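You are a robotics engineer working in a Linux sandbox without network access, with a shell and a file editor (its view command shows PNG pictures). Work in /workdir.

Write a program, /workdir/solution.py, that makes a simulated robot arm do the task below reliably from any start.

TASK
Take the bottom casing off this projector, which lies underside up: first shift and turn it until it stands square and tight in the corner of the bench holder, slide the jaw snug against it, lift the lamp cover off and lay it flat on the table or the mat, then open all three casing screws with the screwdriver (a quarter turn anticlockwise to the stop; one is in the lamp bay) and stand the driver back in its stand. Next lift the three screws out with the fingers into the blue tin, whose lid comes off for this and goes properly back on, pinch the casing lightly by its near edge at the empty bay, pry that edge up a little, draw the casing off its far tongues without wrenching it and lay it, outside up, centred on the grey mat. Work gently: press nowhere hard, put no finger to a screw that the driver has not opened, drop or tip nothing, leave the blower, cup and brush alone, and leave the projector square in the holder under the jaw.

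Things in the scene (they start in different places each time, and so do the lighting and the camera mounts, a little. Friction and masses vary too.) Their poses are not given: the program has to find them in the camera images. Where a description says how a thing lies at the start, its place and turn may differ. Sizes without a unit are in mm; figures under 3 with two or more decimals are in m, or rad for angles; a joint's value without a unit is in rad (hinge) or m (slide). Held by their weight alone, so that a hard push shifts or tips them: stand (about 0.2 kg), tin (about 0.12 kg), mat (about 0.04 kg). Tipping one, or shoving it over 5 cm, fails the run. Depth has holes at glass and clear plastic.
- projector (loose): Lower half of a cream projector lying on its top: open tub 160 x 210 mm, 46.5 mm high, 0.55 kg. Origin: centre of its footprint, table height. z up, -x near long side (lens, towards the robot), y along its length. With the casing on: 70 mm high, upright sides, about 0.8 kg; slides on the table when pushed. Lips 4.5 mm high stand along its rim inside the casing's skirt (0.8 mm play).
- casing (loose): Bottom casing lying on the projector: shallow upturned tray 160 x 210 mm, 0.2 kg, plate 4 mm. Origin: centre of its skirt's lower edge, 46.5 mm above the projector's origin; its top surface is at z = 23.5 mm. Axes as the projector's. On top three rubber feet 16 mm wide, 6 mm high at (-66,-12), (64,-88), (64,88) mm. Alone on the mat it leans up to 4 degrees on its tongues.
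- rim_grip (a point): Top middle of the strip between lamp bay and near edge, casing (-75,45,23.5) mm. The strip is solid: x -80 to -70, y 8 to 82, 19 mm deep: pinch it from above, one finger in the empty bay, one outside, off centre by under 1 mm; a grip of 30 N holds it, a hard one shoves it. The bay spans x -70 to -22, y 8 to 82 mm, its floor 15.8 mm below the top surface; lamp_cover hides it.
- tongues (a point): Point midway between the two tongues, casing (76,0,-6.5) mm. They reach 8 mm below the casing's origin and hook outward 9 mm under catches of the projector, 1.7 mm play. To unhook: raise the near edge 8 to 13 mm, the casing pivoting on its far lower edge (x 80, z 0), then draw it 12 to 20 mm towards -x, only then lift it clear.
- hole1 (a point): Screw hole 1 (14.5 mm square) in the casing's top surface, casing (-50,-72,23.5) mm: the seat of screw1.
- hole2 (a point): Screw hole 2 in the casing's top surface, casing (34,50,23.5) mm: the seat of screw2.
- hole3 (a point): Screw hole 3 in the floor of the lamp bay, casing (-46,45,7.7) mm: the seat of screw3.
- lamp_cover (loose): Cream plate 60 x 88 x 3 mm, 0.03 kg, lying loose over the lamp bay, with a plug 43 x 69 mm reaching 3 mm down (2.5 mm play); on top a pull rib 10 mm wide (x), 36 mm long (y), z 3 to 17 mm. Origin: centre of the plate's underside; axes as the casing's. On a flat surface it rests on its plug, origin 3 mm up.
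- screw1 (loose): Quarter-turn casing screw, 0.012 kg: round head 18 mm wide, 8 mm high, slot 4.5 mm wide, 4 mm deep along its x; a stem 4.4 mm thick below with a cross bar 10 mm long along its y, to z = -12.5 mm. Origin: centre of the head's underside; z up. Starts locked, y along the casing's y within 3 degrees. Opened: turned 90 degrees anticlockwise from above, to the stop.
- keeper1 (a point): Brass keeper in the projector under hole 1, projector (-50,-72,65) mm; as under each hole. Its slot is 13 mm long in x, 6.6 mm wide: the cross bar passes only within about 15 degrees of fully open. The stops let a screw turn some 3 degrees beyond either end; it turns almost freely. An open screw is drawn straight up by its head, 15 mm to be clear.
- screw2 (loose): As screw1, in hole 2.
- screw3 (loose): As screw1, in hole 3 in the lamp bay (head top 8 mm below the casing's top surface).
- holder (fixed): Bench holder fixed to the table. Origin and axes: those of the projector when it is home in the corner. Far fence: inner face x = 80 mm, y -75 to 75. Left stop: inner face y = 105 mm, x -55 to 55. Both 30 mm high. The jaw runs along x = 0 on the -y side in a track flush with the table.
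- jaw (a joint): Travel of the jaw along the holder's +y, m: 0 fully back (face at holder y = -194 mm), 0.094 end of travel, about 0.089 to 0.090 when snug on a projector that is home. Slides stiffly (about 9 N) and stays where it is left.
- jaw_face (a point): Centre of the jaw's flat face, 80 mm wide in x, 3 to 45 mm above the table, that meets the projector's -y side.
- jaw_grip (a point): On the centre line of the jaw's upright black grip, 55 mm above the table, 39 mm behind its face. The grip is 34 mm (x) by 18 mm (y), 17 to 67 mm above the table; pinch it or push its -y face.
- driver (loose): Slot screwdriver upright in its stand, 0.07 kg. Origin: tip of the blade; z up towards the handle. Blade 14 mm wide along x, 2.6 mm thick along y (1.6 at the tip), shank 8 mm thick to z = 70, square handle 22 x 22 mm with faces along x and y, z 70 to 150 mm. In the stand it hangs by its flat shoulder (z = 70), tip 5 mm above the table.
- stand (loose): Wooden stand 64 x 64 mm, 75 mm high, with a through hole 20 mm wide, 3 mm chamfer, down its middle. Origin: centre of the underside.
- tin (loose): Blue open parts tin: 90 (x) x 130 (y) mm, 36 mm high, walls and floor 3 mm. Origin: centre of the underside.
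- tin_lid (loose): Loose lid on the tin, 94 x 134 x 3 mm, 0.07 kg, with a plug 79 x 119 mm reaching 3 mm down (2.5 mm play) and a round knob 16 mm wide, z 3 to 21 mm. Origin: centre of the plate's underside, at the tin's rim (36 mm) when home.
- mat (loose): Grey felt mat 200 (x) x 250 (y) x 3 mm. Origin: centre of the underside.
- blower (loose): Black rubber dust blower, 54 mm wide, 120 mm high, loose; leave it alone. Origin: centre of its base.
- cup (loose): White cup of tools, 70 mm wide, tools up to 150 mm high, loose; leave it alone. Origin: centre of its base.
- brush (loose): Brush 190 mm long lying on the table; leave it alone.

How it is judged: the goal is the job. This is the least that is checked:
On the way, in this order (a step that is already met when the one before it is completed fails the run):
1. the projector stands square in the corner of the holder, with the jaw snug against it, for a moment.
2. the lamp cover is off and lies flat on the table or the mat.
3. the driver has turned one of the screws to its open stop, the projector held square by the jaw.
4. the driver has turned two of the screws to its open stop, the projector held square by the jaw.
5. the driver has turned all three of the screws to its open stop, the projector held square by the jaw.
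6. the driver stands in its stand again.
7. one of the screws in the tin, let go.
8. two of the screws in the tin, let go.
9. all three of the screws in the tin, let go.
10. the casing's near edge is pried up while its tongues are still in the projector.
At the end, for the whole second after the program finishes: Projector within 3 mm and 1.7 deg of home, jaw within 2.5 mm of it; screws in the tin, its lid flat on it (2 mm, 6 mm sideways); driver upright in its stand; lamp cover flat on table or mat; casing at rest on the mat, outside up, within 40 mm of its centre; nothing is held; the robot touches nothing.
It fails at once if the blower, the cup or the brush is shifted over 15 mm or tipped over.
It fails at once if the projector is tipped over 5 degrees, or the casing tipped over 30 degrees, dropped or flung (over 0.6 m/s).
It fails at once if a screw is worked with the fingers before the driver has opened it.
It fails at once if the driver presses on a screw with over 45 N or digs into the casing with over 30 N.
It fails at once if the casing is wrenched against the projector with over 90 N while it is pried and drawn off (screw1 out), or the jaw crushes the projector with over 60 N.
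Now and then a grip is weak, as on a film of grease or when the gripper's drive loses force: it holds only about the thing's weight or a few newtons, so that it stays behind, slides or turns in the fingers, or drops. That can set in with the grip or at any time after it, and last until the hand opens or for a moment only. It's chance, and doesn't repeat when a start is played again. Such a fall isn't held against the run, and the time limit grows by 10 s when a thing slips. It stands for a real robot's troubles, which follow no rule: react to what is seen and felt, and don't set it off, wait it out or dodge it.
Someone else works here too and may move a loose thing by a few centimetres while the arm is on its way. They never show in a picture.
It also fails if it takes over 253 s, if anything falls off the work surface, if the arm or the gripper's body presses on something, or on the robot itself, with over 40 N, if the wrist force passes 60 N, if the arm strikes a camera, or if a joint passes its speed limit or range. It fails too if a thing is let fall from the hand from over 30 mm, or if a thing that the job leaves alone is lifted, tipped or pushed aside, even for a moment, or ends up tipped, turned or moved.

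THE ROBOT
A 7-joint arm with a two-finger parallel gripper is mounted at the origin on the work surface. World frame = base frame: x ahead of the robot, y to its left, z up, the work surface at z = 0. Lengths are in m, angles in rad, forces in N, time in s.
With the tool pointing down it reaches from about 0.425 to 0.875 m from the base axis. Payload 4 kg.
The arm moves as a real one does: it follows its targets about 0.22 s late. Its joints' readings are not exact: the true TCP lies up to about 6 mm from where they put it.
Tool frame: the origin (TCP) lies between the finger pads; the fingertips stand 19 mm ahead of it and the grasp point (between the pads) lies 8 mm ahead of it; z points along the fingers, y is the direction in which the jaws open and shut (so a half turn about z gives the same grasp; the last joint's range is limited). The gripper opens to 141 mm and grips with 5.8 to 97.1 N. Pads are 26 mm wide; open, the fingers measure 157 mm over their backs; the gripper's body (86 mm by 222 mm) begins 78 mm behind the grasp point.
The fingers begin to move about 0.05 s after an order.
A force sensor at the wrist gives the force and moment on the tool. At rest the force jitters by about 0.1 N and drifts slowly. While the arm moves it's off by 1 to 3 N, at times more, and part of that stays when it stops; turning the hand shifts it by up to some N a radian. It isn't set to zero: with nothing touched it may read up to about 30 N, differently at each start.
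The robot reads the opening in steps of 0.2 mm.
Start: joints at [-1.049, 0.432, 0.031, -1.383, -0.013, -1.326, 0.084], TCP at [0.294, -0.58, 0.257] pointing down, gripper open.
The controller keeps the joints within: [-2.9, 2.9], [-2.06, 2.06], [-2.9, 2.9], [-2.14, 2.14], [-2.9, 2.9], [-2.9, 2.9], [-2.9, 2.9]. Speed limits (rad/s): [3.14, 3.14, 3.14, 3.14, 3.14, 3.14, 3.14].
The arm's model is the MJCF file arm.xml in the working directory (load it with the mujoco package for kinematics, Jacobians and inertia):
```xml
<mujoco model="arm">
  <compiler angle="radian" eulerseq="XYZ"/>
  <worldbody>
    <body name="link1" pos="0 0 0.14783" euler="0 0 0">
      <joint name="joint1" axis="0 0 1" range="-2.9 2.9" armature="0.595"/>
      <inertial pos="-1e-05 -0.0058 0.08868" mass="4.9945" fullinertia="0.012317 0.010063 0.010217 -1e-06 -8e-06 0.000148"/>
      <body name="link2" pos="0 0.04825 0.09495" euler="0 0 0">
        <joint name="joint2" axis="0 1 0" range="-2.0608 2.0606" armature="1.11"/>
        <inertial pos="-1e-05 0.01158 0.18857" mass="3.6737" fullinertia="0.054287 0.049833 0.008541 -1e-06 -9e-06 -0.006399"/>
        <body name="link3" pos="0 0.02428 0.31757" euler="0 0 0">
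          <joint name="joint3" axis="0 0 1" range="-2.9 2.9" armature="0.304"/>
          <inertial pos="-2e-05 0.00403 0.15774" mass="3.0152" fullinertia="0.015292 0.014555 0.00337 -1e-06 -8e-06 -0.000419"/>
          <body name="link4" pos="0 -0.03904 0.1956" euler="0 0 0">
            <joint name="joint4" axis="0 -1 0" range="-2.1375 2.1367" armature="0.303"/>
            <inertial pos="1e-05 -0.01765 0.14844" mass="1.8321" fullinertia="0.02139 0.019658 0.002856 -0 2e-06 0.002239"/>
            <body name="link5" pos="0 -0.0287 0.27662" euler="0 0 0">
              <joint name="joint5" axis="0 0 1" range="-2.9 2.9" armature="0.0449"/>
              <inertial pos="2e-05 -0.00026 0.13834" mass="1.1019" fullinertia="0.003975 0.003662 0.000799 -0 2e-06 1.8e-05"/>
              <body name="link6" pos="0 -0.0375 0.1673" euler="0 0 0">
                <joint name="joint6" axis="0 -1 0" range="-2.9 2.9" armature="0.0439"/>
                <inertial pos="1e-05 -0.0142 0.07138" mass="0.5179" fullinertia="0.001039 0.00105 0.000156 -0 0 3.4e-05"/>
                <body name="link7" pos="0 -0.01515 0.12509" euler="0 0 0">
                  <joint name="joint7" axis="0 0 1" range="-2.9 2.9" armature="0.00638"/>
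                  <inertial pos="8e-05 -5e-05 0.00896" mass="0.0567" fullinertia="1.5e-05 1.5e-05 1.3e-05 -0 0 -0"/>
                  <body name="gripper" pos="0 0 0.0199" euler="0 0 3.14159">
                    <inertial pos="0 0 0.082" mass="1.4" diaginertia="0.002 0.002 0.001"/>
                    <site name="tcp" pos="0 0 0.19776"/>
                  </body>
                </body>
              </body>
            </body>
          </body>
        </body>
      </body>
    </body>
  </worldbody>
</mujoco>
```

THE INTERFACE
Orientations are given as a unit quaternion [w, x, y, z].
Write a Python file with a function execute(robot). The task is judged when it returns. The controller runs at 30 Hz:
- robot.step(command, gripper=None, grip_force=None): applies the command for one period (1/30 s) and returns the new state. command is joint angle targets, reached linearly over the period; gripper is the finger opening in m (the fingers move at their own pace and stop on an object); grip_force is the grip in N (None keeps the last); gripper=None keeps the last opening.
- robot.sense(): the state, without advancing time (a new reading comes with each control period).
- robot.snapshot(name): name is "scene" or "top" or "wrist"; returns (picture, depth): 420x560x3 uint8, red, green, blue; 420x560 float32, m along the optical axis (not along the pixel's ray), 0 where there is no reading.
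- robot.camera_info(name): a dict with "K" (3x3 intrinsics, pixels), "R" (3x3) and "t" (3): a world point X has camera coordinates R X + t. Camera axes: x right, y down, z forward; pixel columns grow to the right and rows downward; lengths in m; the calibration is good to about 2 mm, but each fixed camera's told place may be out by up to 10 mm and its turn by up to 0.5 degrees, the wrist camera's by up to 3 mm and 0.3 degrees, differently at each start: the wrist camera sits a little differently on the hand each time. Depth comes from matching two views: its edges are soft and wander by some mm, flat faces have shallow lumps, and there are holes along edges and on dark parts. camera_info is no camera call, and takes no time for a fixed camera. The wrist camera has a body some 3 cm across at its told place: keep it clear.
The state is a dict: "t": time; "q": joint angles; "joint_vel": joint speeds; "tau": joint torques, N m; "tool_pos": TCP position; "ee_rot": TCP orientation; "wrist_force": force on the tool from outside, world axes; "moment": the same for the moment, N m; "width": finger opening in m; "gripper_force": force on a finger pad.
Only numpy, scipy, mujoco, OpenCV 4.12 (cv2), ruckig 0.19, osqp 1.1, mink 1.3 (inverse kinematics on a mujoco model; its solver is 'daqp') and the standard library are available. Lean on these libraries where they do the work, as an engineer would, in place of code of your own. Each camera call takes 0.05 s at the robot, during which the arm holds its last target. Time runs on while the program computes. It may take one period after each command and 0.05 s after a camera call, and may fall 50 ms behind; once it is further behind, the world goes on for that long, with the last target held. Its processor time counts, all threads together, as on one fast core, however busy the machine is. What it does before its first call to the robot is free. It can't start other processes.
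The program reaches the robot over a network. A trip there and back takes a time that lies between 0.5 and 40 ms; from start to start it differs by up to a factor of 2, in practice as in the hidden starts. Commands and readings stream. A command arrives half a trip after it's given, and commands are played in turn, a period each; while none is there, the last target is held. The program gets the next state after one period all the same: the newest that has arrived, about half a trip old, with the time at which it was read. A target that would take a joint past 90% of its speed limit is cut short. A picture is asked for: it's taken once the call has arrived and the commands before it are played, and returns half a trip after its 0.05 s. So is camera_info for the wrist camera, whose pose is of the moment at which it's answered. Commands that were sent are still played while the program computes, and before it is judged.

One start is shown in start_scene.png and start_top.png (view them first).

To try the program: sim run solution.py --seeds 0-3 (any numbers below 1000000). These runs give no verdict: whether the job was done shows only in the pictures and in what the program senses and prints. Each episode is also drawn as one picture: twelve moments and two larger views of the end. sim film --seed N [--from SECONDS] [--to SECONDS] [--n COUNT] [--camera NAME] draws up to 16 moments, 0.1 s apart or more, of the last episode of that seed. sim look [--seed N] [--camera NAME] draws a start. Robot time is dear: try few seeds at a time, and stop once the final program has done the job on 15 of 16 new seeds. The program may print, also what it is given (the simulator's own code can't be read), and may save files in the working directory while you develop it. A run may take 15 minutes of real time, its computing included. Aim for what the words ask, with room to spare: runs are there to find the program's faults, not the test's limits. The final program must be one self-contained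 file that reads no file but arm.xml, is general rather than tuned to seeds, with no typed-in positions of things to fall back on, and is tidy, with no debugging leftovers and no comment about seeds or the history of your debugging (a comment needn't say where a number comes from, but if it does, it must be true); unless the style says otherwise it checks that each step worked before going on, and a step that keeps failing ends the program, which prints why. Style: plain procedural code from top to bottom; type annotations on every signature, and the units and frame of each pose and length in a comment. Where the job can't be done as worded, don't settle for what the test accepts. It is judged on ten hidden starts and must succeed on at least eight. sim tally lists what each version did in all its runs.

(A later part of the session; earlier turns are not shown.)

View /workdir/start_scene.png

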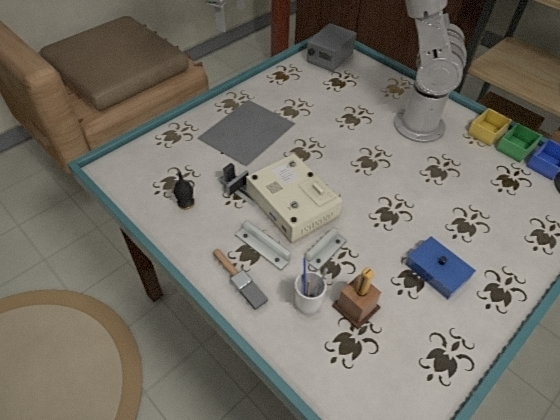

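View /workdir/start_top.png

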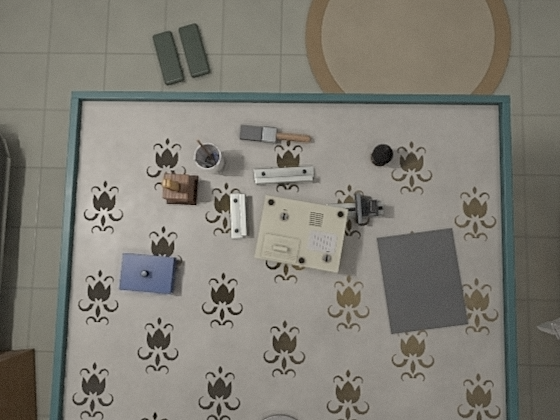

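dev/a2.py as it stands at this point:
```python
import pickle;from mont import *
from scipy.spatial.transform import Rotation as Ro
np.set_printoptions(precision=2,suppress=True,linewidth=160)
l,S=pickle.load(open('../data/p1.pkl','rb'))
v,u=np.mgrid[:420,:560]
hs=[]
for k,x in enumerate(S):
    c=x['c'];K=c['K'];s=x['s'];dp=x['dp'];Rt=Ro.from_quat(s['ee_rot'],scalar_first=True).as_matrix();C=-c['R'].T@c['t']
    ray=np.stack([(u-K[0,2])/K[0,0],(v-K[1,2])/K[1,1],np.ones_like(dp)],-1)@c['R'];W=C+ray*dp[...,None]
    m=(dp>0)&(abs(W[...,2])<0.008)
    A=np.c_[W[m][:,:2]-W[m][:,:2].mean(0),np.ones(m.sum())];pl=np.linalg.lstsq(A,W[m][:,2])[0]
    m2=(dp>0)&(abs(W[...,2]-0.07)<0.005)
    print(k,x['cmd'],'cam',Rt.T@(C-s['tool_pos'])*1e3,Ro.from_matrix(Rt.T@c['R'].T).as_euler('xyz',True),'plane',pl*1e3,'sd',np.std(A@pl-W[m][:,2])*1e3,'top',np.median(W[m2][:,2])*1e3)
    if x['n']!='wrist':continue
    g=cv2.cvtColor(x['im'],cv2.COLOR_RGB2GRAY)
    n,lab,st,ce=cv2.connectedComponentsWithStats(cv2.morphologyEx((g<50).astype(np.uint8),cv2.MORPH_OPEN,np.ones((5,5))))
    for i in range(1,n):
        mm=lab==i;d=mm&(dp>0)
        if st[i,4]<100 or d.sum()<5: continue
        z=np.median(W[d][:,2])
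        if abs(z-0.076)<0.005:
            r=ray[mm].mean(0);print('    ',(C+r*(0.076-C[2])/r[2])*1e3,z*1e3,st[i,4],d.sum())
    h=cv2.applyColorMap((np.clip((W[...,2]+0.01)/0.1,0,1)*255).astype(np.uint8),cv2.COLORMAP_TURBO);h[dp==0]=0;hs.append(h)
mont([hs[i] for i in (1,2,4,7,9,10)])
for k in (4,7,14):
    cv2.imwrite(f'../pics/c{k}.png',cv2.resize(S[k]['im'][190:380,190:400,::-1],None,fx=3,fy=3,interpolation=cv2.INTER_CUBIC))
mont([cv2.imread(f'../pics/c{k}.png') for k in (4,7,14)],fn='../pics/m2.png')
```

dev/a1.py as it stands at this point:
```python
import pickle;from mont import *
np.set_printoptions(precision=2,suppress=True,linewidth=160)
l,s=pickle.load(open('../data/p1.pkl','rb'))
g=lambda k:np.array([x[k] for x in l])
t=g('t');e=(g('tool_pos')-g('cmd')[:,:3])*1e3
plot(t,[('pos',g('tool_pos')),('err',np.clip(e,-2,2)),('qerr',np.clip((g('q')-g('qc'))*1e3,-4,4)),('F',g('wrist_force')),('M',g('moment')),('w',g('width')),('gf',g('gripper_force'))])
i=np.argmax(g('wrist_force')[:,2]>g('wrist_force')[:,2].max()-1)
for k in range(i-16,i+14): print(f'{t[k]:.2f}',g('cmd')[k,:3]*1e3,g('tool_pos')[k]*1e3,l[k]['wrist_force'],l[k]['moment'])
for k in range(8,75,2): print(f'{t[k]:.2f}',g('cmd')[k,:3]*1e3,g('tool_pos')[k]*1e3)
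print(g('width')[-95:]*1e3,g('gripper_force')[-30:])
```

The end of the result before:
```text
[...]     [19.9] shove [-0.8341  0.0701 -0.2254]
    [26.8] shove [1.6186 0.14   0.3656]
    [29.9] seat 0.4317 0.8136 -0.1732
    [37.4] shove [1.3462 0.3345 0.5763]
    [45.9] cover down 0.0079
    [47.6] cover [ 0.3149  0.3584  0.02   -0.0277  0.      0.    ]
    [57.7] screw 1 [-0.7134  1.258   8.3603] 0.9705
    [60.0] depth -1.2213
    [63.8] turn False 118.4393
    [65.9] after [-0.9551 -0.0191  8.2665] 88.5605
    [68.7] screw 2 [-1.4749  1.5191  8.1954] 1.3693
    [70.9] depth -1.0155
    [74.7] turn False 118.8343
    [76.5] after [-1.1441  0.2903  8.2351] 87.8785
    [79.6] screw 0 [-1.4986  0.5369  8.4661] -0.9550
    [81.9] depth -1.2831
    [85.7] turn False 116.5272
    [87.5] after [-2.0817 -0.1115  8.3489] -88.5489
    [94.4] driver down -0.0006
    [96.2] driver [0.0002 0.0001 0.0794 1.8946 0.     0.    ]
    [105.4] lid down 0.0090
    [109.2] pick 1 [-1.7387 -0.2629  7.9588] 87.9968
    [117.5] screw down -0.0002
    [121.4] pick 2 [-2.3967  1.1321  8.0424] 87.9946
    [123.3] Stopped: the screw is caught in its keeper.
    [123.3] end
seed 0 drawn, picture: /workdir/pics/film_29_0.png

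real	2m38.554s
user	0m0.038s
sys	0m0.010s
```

```bash
cd /workdir; python - <<'E'
exec(open('/workdir/dev/ld.py').read())
L,V=ld(0)
print([(i,round(v.t,1),v.fn[0]) for i,v in enumerate(V)])
mont([lab(V[i],i) for i in (13,14,15,16,17,18,21,25,26)]);mont([hm(V[14],0.1,0.25),hm(V[15],0.06,0.2),hm(V[16],0.06,0.2),hm(V[25],-.01,.05),lab(V[-1]),hm(V[-1],0.04,0.09)],fn='pics/m2.png')
trace(L,57,67)
E
```

View /workdir/pics/m.png

View /workdir/pics/m2.png

View /workdir/pics/p.png

```text
[(0, 0.0, 'survey'), (1, 2.7, 'calibrate'), (2, 4.1, 'calibrate'), (3, 5.5, 'calibrate'), (4, 7.9, 'calibrate'), (5, 11.3, 'calibrate'), (6, 13.4, 'calibrate'), (7, 14.7, 'seat_projector'), (8, 29.9, 'seat_projector'), (9, 39.8, 'remove_cover'), (10, 47.6, 'remove_cover'), (11, 50.2, 'take_driver'), (12, 51.6, 'take_driver'), (13, 53.6, 'take_driver'), (14, 55.1, 'take_driver'), (15, 57.7, 'open_screw'), (16, 65.9, 'open_screw'), (17, 68.7, 'open_screw'), (18, 76.5, 'open_screw'), (19, 79.6, 'open_screw'), (20, 87.5, 'open_screw'), (21, 90.1, 'return_driver'), (22, 96.2, 'return_driver'), (23, 98.3, 'take_lid'), (24, 109.2, 'store_screw'), (25, 114.9, 'store_screw'), (26, 121.4, 'store_screw')]
```

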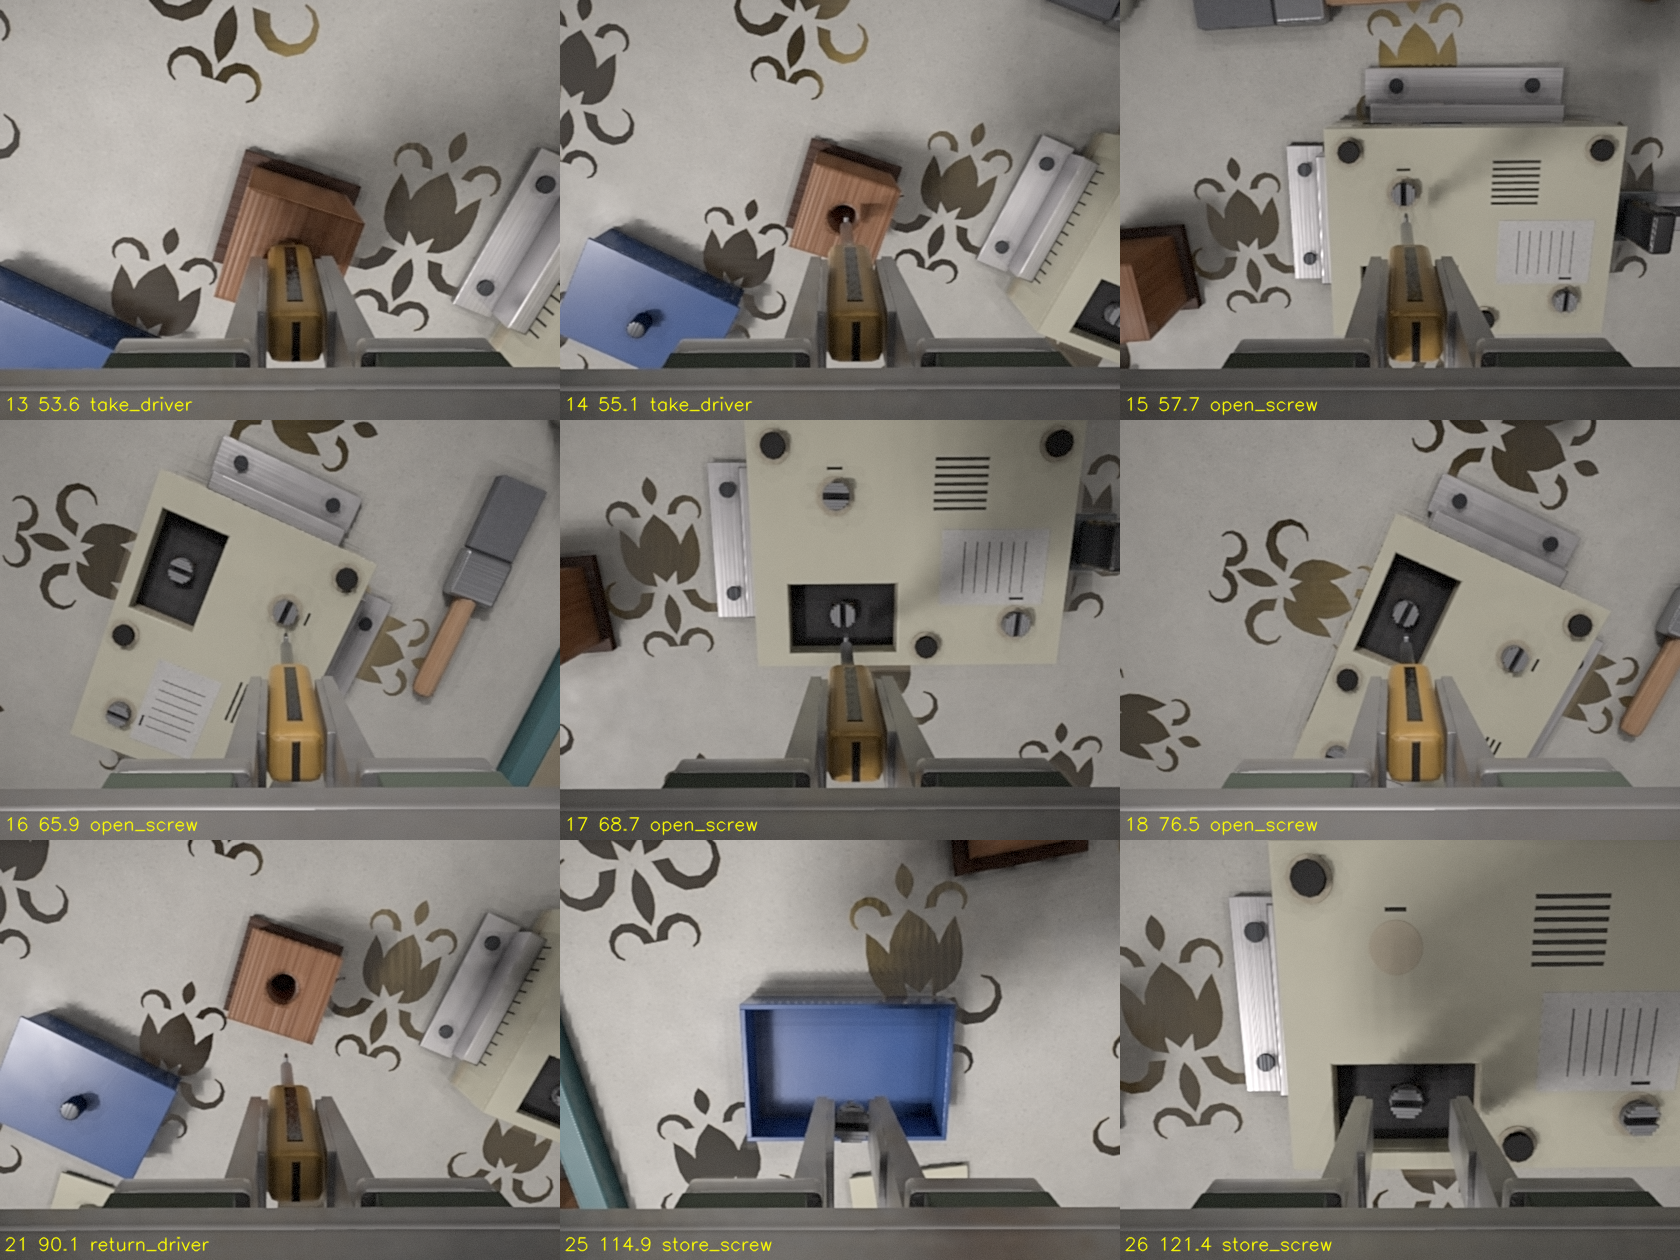

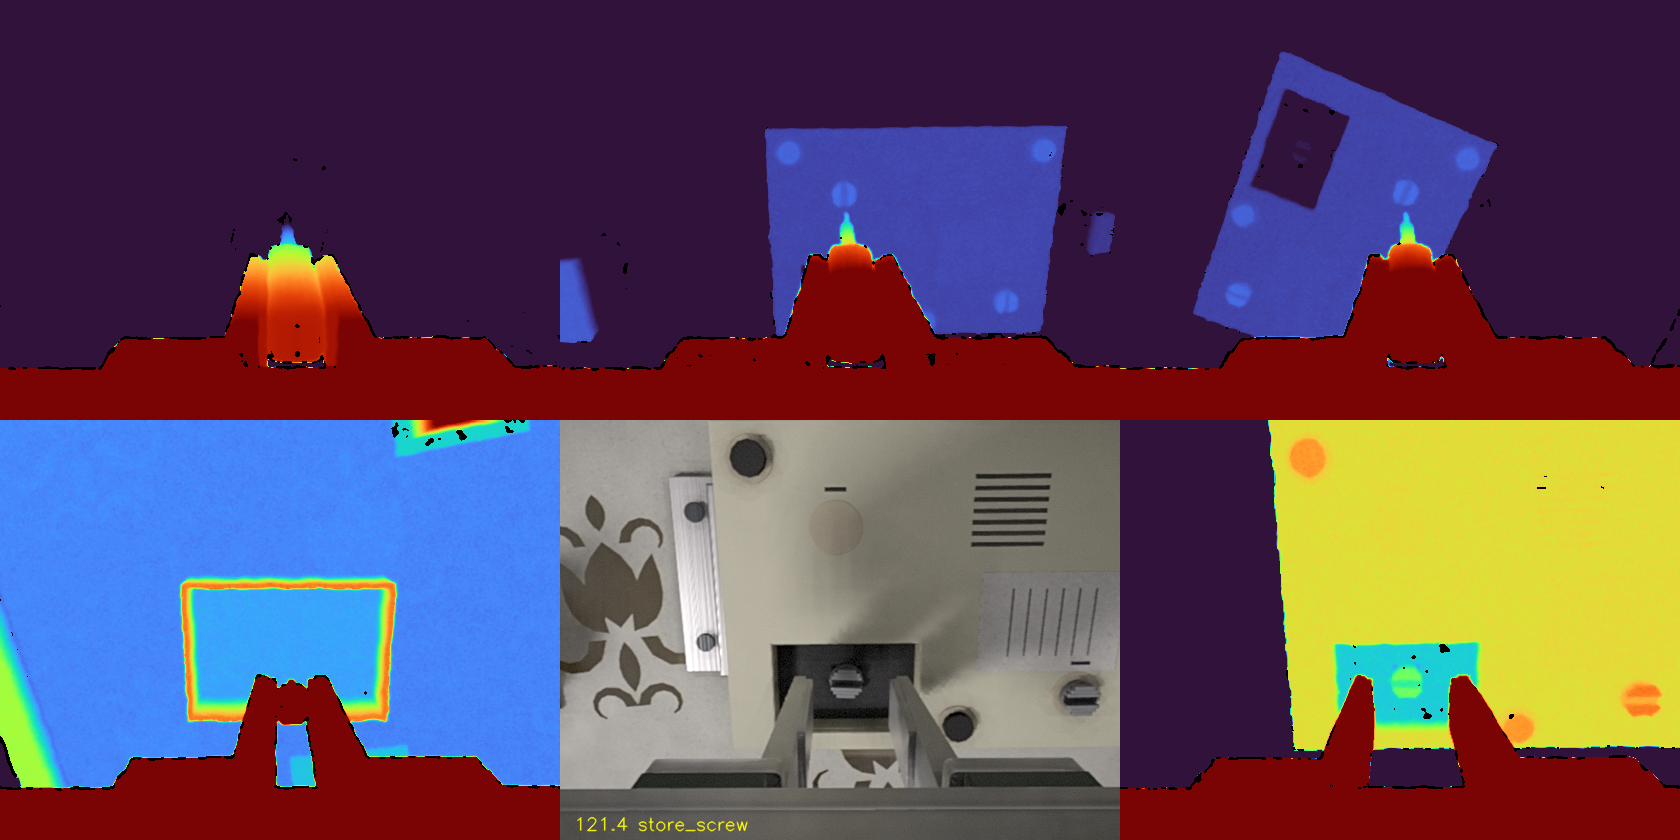

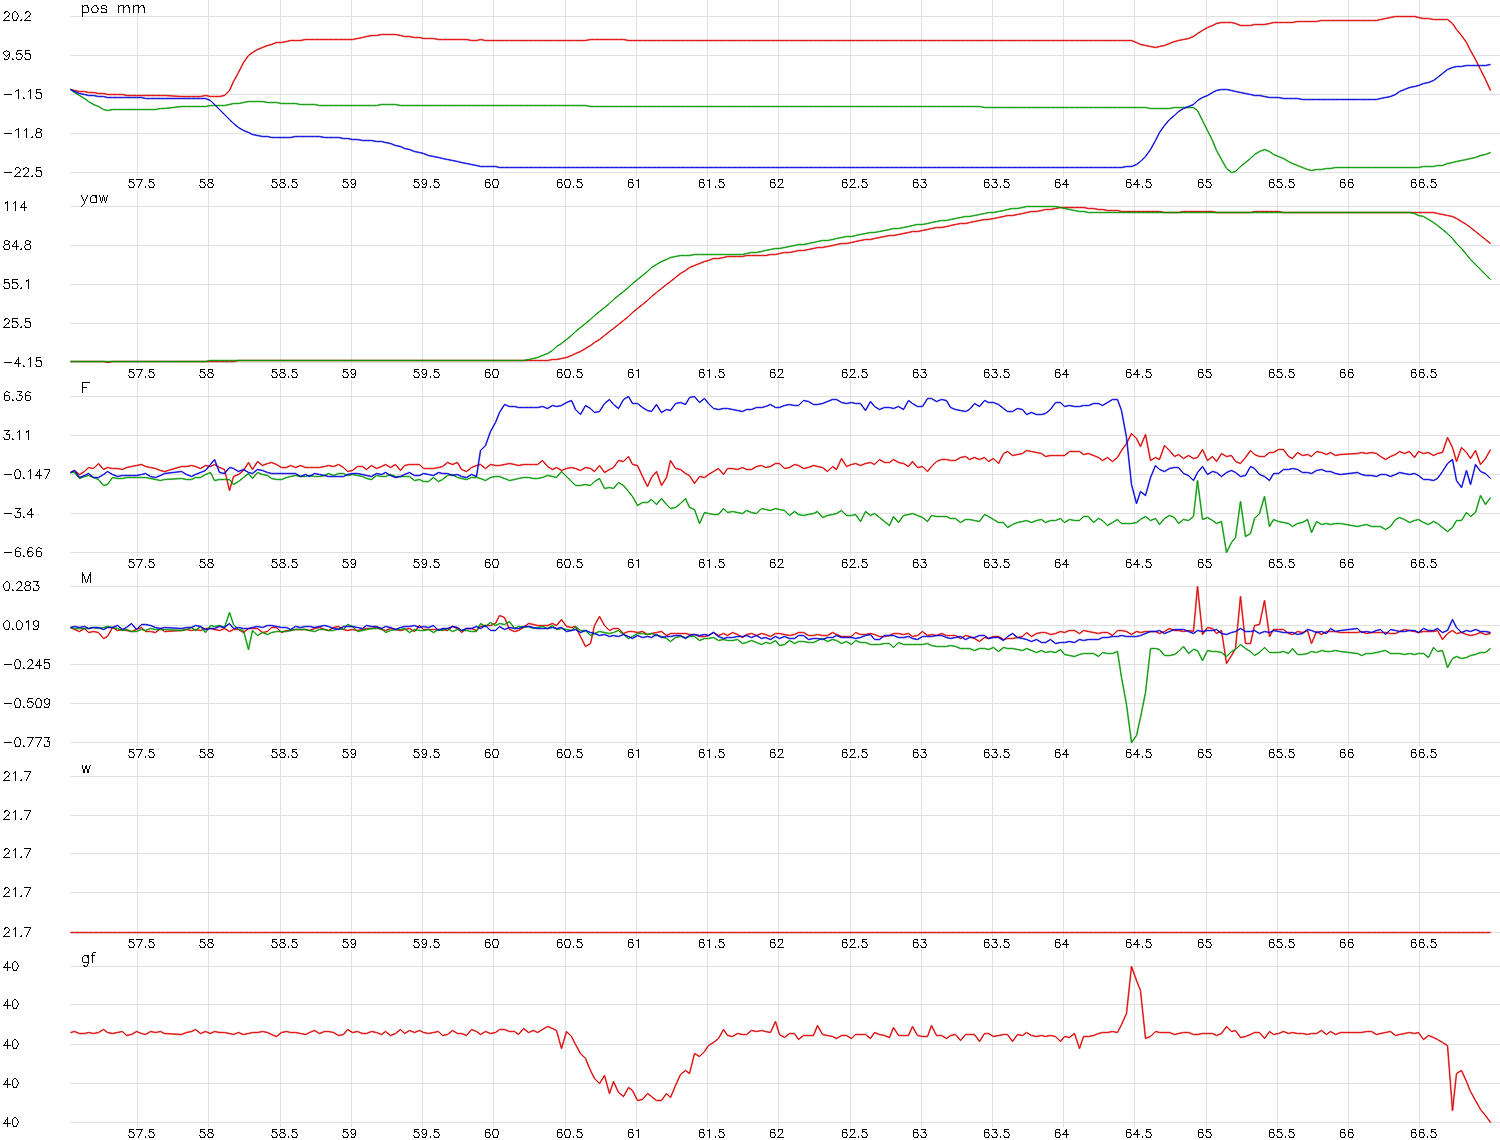

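```bash
cd /workdir; cat > dev/a6.py <<'E'
exec(open('/workdir/dev/ld.py').read())
from scipy.signal import lfilter
l,S=pickle.load(open('data/p1.pkl','rb'))
g=lambda k:np.array([x[k] for x in l]);t=g('t');q=g('q');qc=g('qc')
tt=np.arange(t[0],28,0.004);m=t<28
rows=[]
for j in range(7):
    def sim(p):
        u=np.interp(tt-p[0],t,qc[:,j]);u0=u[0];u=u-u0
        for tau in p[1:]:
            a=np.exp(-0.004/abs(tau));u=lfilter([1-a],[1,-a],u)
        return np.interp(t[m],tt,u+u0)-q[m,j]
    r=least_squares(sim,[0.05,0.12,0.04],loss='soft_l1',f_scale=0.001);print(j,r.x,r.x.sum(),np.std(r.fun),np.median(abs(r.fun)));rows.append((str(j),r.fun*1e3))
plot(t[m],rows,fn='pics/m2.png',H=140)
L,V=ld(0)
for x in L:
    if 64.7<x['t']<65.8: print(round(x['t'],3),x['cmd'][:3],x['q'],x['joint_vel'][[0,2,4,6]])
trace(L,121.3,124)
for a in (61.3,72.2,83.2):
    Q=[x for x in L if a<x['t']<a+3.3];print([(int(np.degrees(hand_pose(x,1.5)[3])+4),round(np.mean([y['moment'][2] for y in Q[i:i+4]]).item(),3)) for i,x in enumerate(Q)][::4])
E
python dev/a6.py
```

View /workdir/pics/m2.png

View /workdir/pics/p.png

```text
0 [0.1544 0.0859 0.0001] 0.24041074644774174 0.0015512785651498506 0.00036398954728610045
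1 [0.1315 0.1188 0.    ] 0.25035254384578787 0.002094256892169562 0.0002601452144858074
2 [0.05 0.12 0.04] 0.21 0.0013678396914595834 0.0002568726282897865
3 [ 0.1252  0.127  -0.    ] 0.2521351519583454 0.0014744276233531856 0.00022394021590366187
4 [0.0847 0.1885 0.1887] 0.46185281044954574 0.0007396603410612588 0.00018437127545308657
5 [0.0959 0.1297 0.0257] 0.2512877261982672 0.0012084067194700872 0.00014198170178114644
6 [0.0778 0.0836 0.0836] 0.2450586939095272 0.0021347292745488534 0.0007338581463467442
64.708 [0.6516 0.017  0.1917] [ 0.0824  0.4656  0.0338 -1.4598 -0.0167 -1.2226 -1.799 ] [ 0.0009 -0.0001  0.0029  0.0043]
64.742 [0.6525 0.0143 0.1917] [ 0.0824  0.4644  0.0338 -1.4579 -0.0166 -1.2243 -1.7989] [ 0.0012 -0.0005  0.0042  0.0003]
64.775 [0.6536 0.0114 0.1917] [ 0.0824  0.4635  0.0338 -1.4563 -0.0165 -1.2255 -1.7989] [ 0.0001 -0.0001  0.0023  0.    ]
64.808 [0.6545 0.0089 0.1917] [ 0.0824  0.4629  0.0338 -1.4549 -0.0164 -1.2269 -1.7989] [ 0.0001 -0.0004  0.0026  0.0005]
64.842 [0.6551 0.0071 0.1917] [ 0.0824  0.4628  0.0338 -1.4533 -0.0163 -1.2282 -1.8   ] [-0.001   0.0002  0.001  -0.0516]
64.875 [0.6554 0.0063 0.1917] [ 0.0823  0.4629  0.0338 -1.4517 -0.0163 -1.2293 -1.8021] [-0.0039  0.0004  0.0029 -0.0688]
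64.908 [0.6555 0.0061 0.1917] [ 0.082   0.4628  0.0341 -1.45   -0.0162 -1.2304 -1.8046] [-0.0409  0.0309  0.0215 -0.0915]
64.942 [0.6555 0.0061 0.1917] [ 0.0799  0.4628  0.0343 -1.4478 -0.0149 -1.2313 -1.8076] [-0.0871 -0.0113 -0.0006 -0.0798]
64.975 [0.6555 0.0061 0.1917] [ 0.0763  0.4629  0.0338 -1.4458 -0.0153 -1.2317 -1.8102] [-0.1215 -0.0113 -0.0081 -0.0763]
65.008 [0.6555 0.0061 0.1917] [ 0.0719  0.4628  0.0338 -1.444  -0.0152 -1.2326 -1.8126] [-0.1262 -0.0024 -0.0063 -0.0675]
65.042 [0.6555 0.0061 0.1917] [ 0.0677  0.4628  0.0338 -1.4425 -0.0153 -1.2332 -1.8147] [-0.1289  0.0016  0.0038 -0.056 ]
65.075 [0.6555 0.0061 0.1917] [ 0.0635  0.4629  0.0338 -1.4413 -0.0153 -1.2337 -1.8164] [-0.1261 -0.0003  0.0019 -0.0444]
65.108 [0.6555 0.0061 0.1917] [ 0.0595  0.4631  0.0336 -1.4403 -0.0153 -1.2342 -1.8177] [-0.088  -0.0336 -0.012  -0.0275]
65.142 [0.6555 0.0061 0.1917] [ 0.058   0.4637  0.0315 -1.4396 -0.0156 -1.2344 -1.8186] [-0.0378 -0.0375 -0.0082 -0.028 ]
65.175 [0.6555 0.0061 0.1917] [ 0.057   0.4641  0.0311 -1.4392 -0.0156 -1.2355 -1.8195] [-0.0198  0.003   0.0029 -0.0231]
65.208 [0.6555 0.0061 0.1917] [ 0.0564  0.4646  0.0321 -1.4388 -0.0155 -1.2368 -1.8201] [-0.0135  0.0564  0.0041 -0.0155]
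65.242 [0.6555 0.0061 0.1917] [ 0.0565  0.4652  0.0339 -1.4385 -0.015  -1.2383 -1.8208] [ 0.0405  0.0094  0.0288 -0.0079]
65.275 [0.6555 0.0061 0.1917] [ 0.0584  0.4658  0.0338 -1.4385 -0.0154 -1.2384 -1.8211] [ 0.0403  0.012   0.0287 -0.0098]
65.308 [0.6555 0.0061 0.1917] [ 0.06    0.4663  0.0338 -1.4384 -0.0155 -1.2384 -1.8213] [ 0.0505 -0.0022 -0.0043 -0.0076]
65.342 [0.6555 0.0061 0.1917] [ 0.0616  0.4667  0.0339 -1.4382 -0.0153 -1.2383 -1.8215] [ 0.052  -0.0053 -0.0121 -0.0055]
65.375 [0.6555 0.0061 0.1917] [ 0.063   0.467   0.0339 -1.4381 -0.0153 -1.2383 -1.8217] [ 0.0296  0.0183 -0.0011 -0.0031]
65.408 [0.6555 0.0061 0.1917] [ 0.0633  0.4673  0.0344 -1.438  -0.0151 -1.2383 -1.8218] [-0.0071 -0.0003 -0.0091 -0.0014]
65.442 [0.6555 0.0061 0.1917] [ 0.0627  0.4676  0.0341 -1.4379 -0.0154 -1.2376 -1.8219] [-0.029  -0.0043 -0.0135 -0.001 ]
65.475 [0.6555 0.0061 0.1917] [ 0.0616  0.4678  0.0341 -1.4378 -0.0155 -1.2373 -1.8219] [-0.0311 -0.0009 -0.0049 -0.0023]
65.508 [0.6555 0.0061 0.1917] [ 0.0606  0.468   0.0341 -1.4378 -0.0155 -1.2371 -1.822 ] [-0.0312  0.0007  0.0019 -0.0011]
65.542 [0.6555 0.0061 0.1917] [ 0.0596  0.4682  0.0341 -1.4377 -0.0155 -1.237  -1.822 ] [-0.0295  0.0025 -0.0042 -0.001 ]
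65.575 [0.6555 0.0061 0.1917] [ 0.0587  0.4684  0.0341 -1.4377 -0.0157 -1.237  -1.822 ] [-0.0271  0.0005 -0.0047 -0.0017]
65.608 [0.6555 0.0061 0.1917] [ 0.0578  0.4684  0.0341 -1.4377 -0.0158 -1.237  -1.8221] [-0.0252 -0.0007 -0.0033 -0.0001]
65.642 [0.6555 0.0061 0.1917] [ 0.057   0.4685  0.0341 -1.4377 -0.0159 -1.2367 -1.8221] [-0.0246  0.0007 -0.0027 -0.0006]
65.675 [0.6555 0.0061 0.1917] [ 0.0562  0.4686  0.0341 -1.4377 -0.016  -1.2364 -1.8221] [-0.0231  0.0002 -0.0025  0.    ]
65.708 [0.6555 0.0061 0.1917] [ 0.0555  0.4686  0.0341 -1.4377 -0.016  -1.2363 -1.8221] [-0.0123 -0.0088 -0.005   0.0016]
65.742 [0.6555 0.0061 0.1917] [ 0.0553  0.4687  0.034  -1.4377 -0.0164 -1.2362 -1.8221] [-0.0007  0.0038 -0.0026 -0.0006]
65.775 [0.6555 0.0061 0.1917] [ 0.0554  0.4687  0.0342 -1.4377 -0.0164 -1.2361 -1.8221] [0.0073 0.003  0.0026 0.0002]
[(66, -0.052), (74, -0.04), (78, -0.061), (80, -0.055), (80, -0.062), (81, -0.06), (83, -0.058), (86, -0.067), (88, -0.059), (90, -0.057), (93, -0.057), (95, -0.053), (98, -0.062), (100, -0.051), (102, -0.06), (105, -0.062), (107, -0.058), (110, -0.056), (112, -0.076), (115, -0.092), (116, -0.092), (117, -0.076), (115, -0.062), (114, -0.053), (114, -0.046)]
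[(67, -0.047), (75, -0.05), (79, -0.055), (80, -0.059), (81, -0.063), (83, -0.054), (85, -0.052), (87, -0.057), (89, -0.047), (92, -0.045), (94, -0.048), (97, -0.047), (99, -0.049), (101, -0.052), (104, -0.061), (106, -0.051), (109, -0.066), (111, -0.069), (114, -0.07), (116, -0.079), (117, -0.082), (117, -0.066), (116, -0.041), (114, -0.046), (114, -0.018)]
[(62, -0.048), (71, -0.043), (76, -0.059), (78, -0.059), (79, -0.059), (80, -0.055), (82, -0.053), (84, -0.058), (86, -0.052), (89, -0.047), (91, -0.056), (94, -0.047), (96, -0.057), (99, -0.051), (101, -0.047), (103, -0.051), (106, -0.046), (108, -0.063), (111, -0.079), (113, -0.074), (115, -0.084), (115, -0.073), (114, -0.055), (112, -0.046), (112, -0.03)]
```

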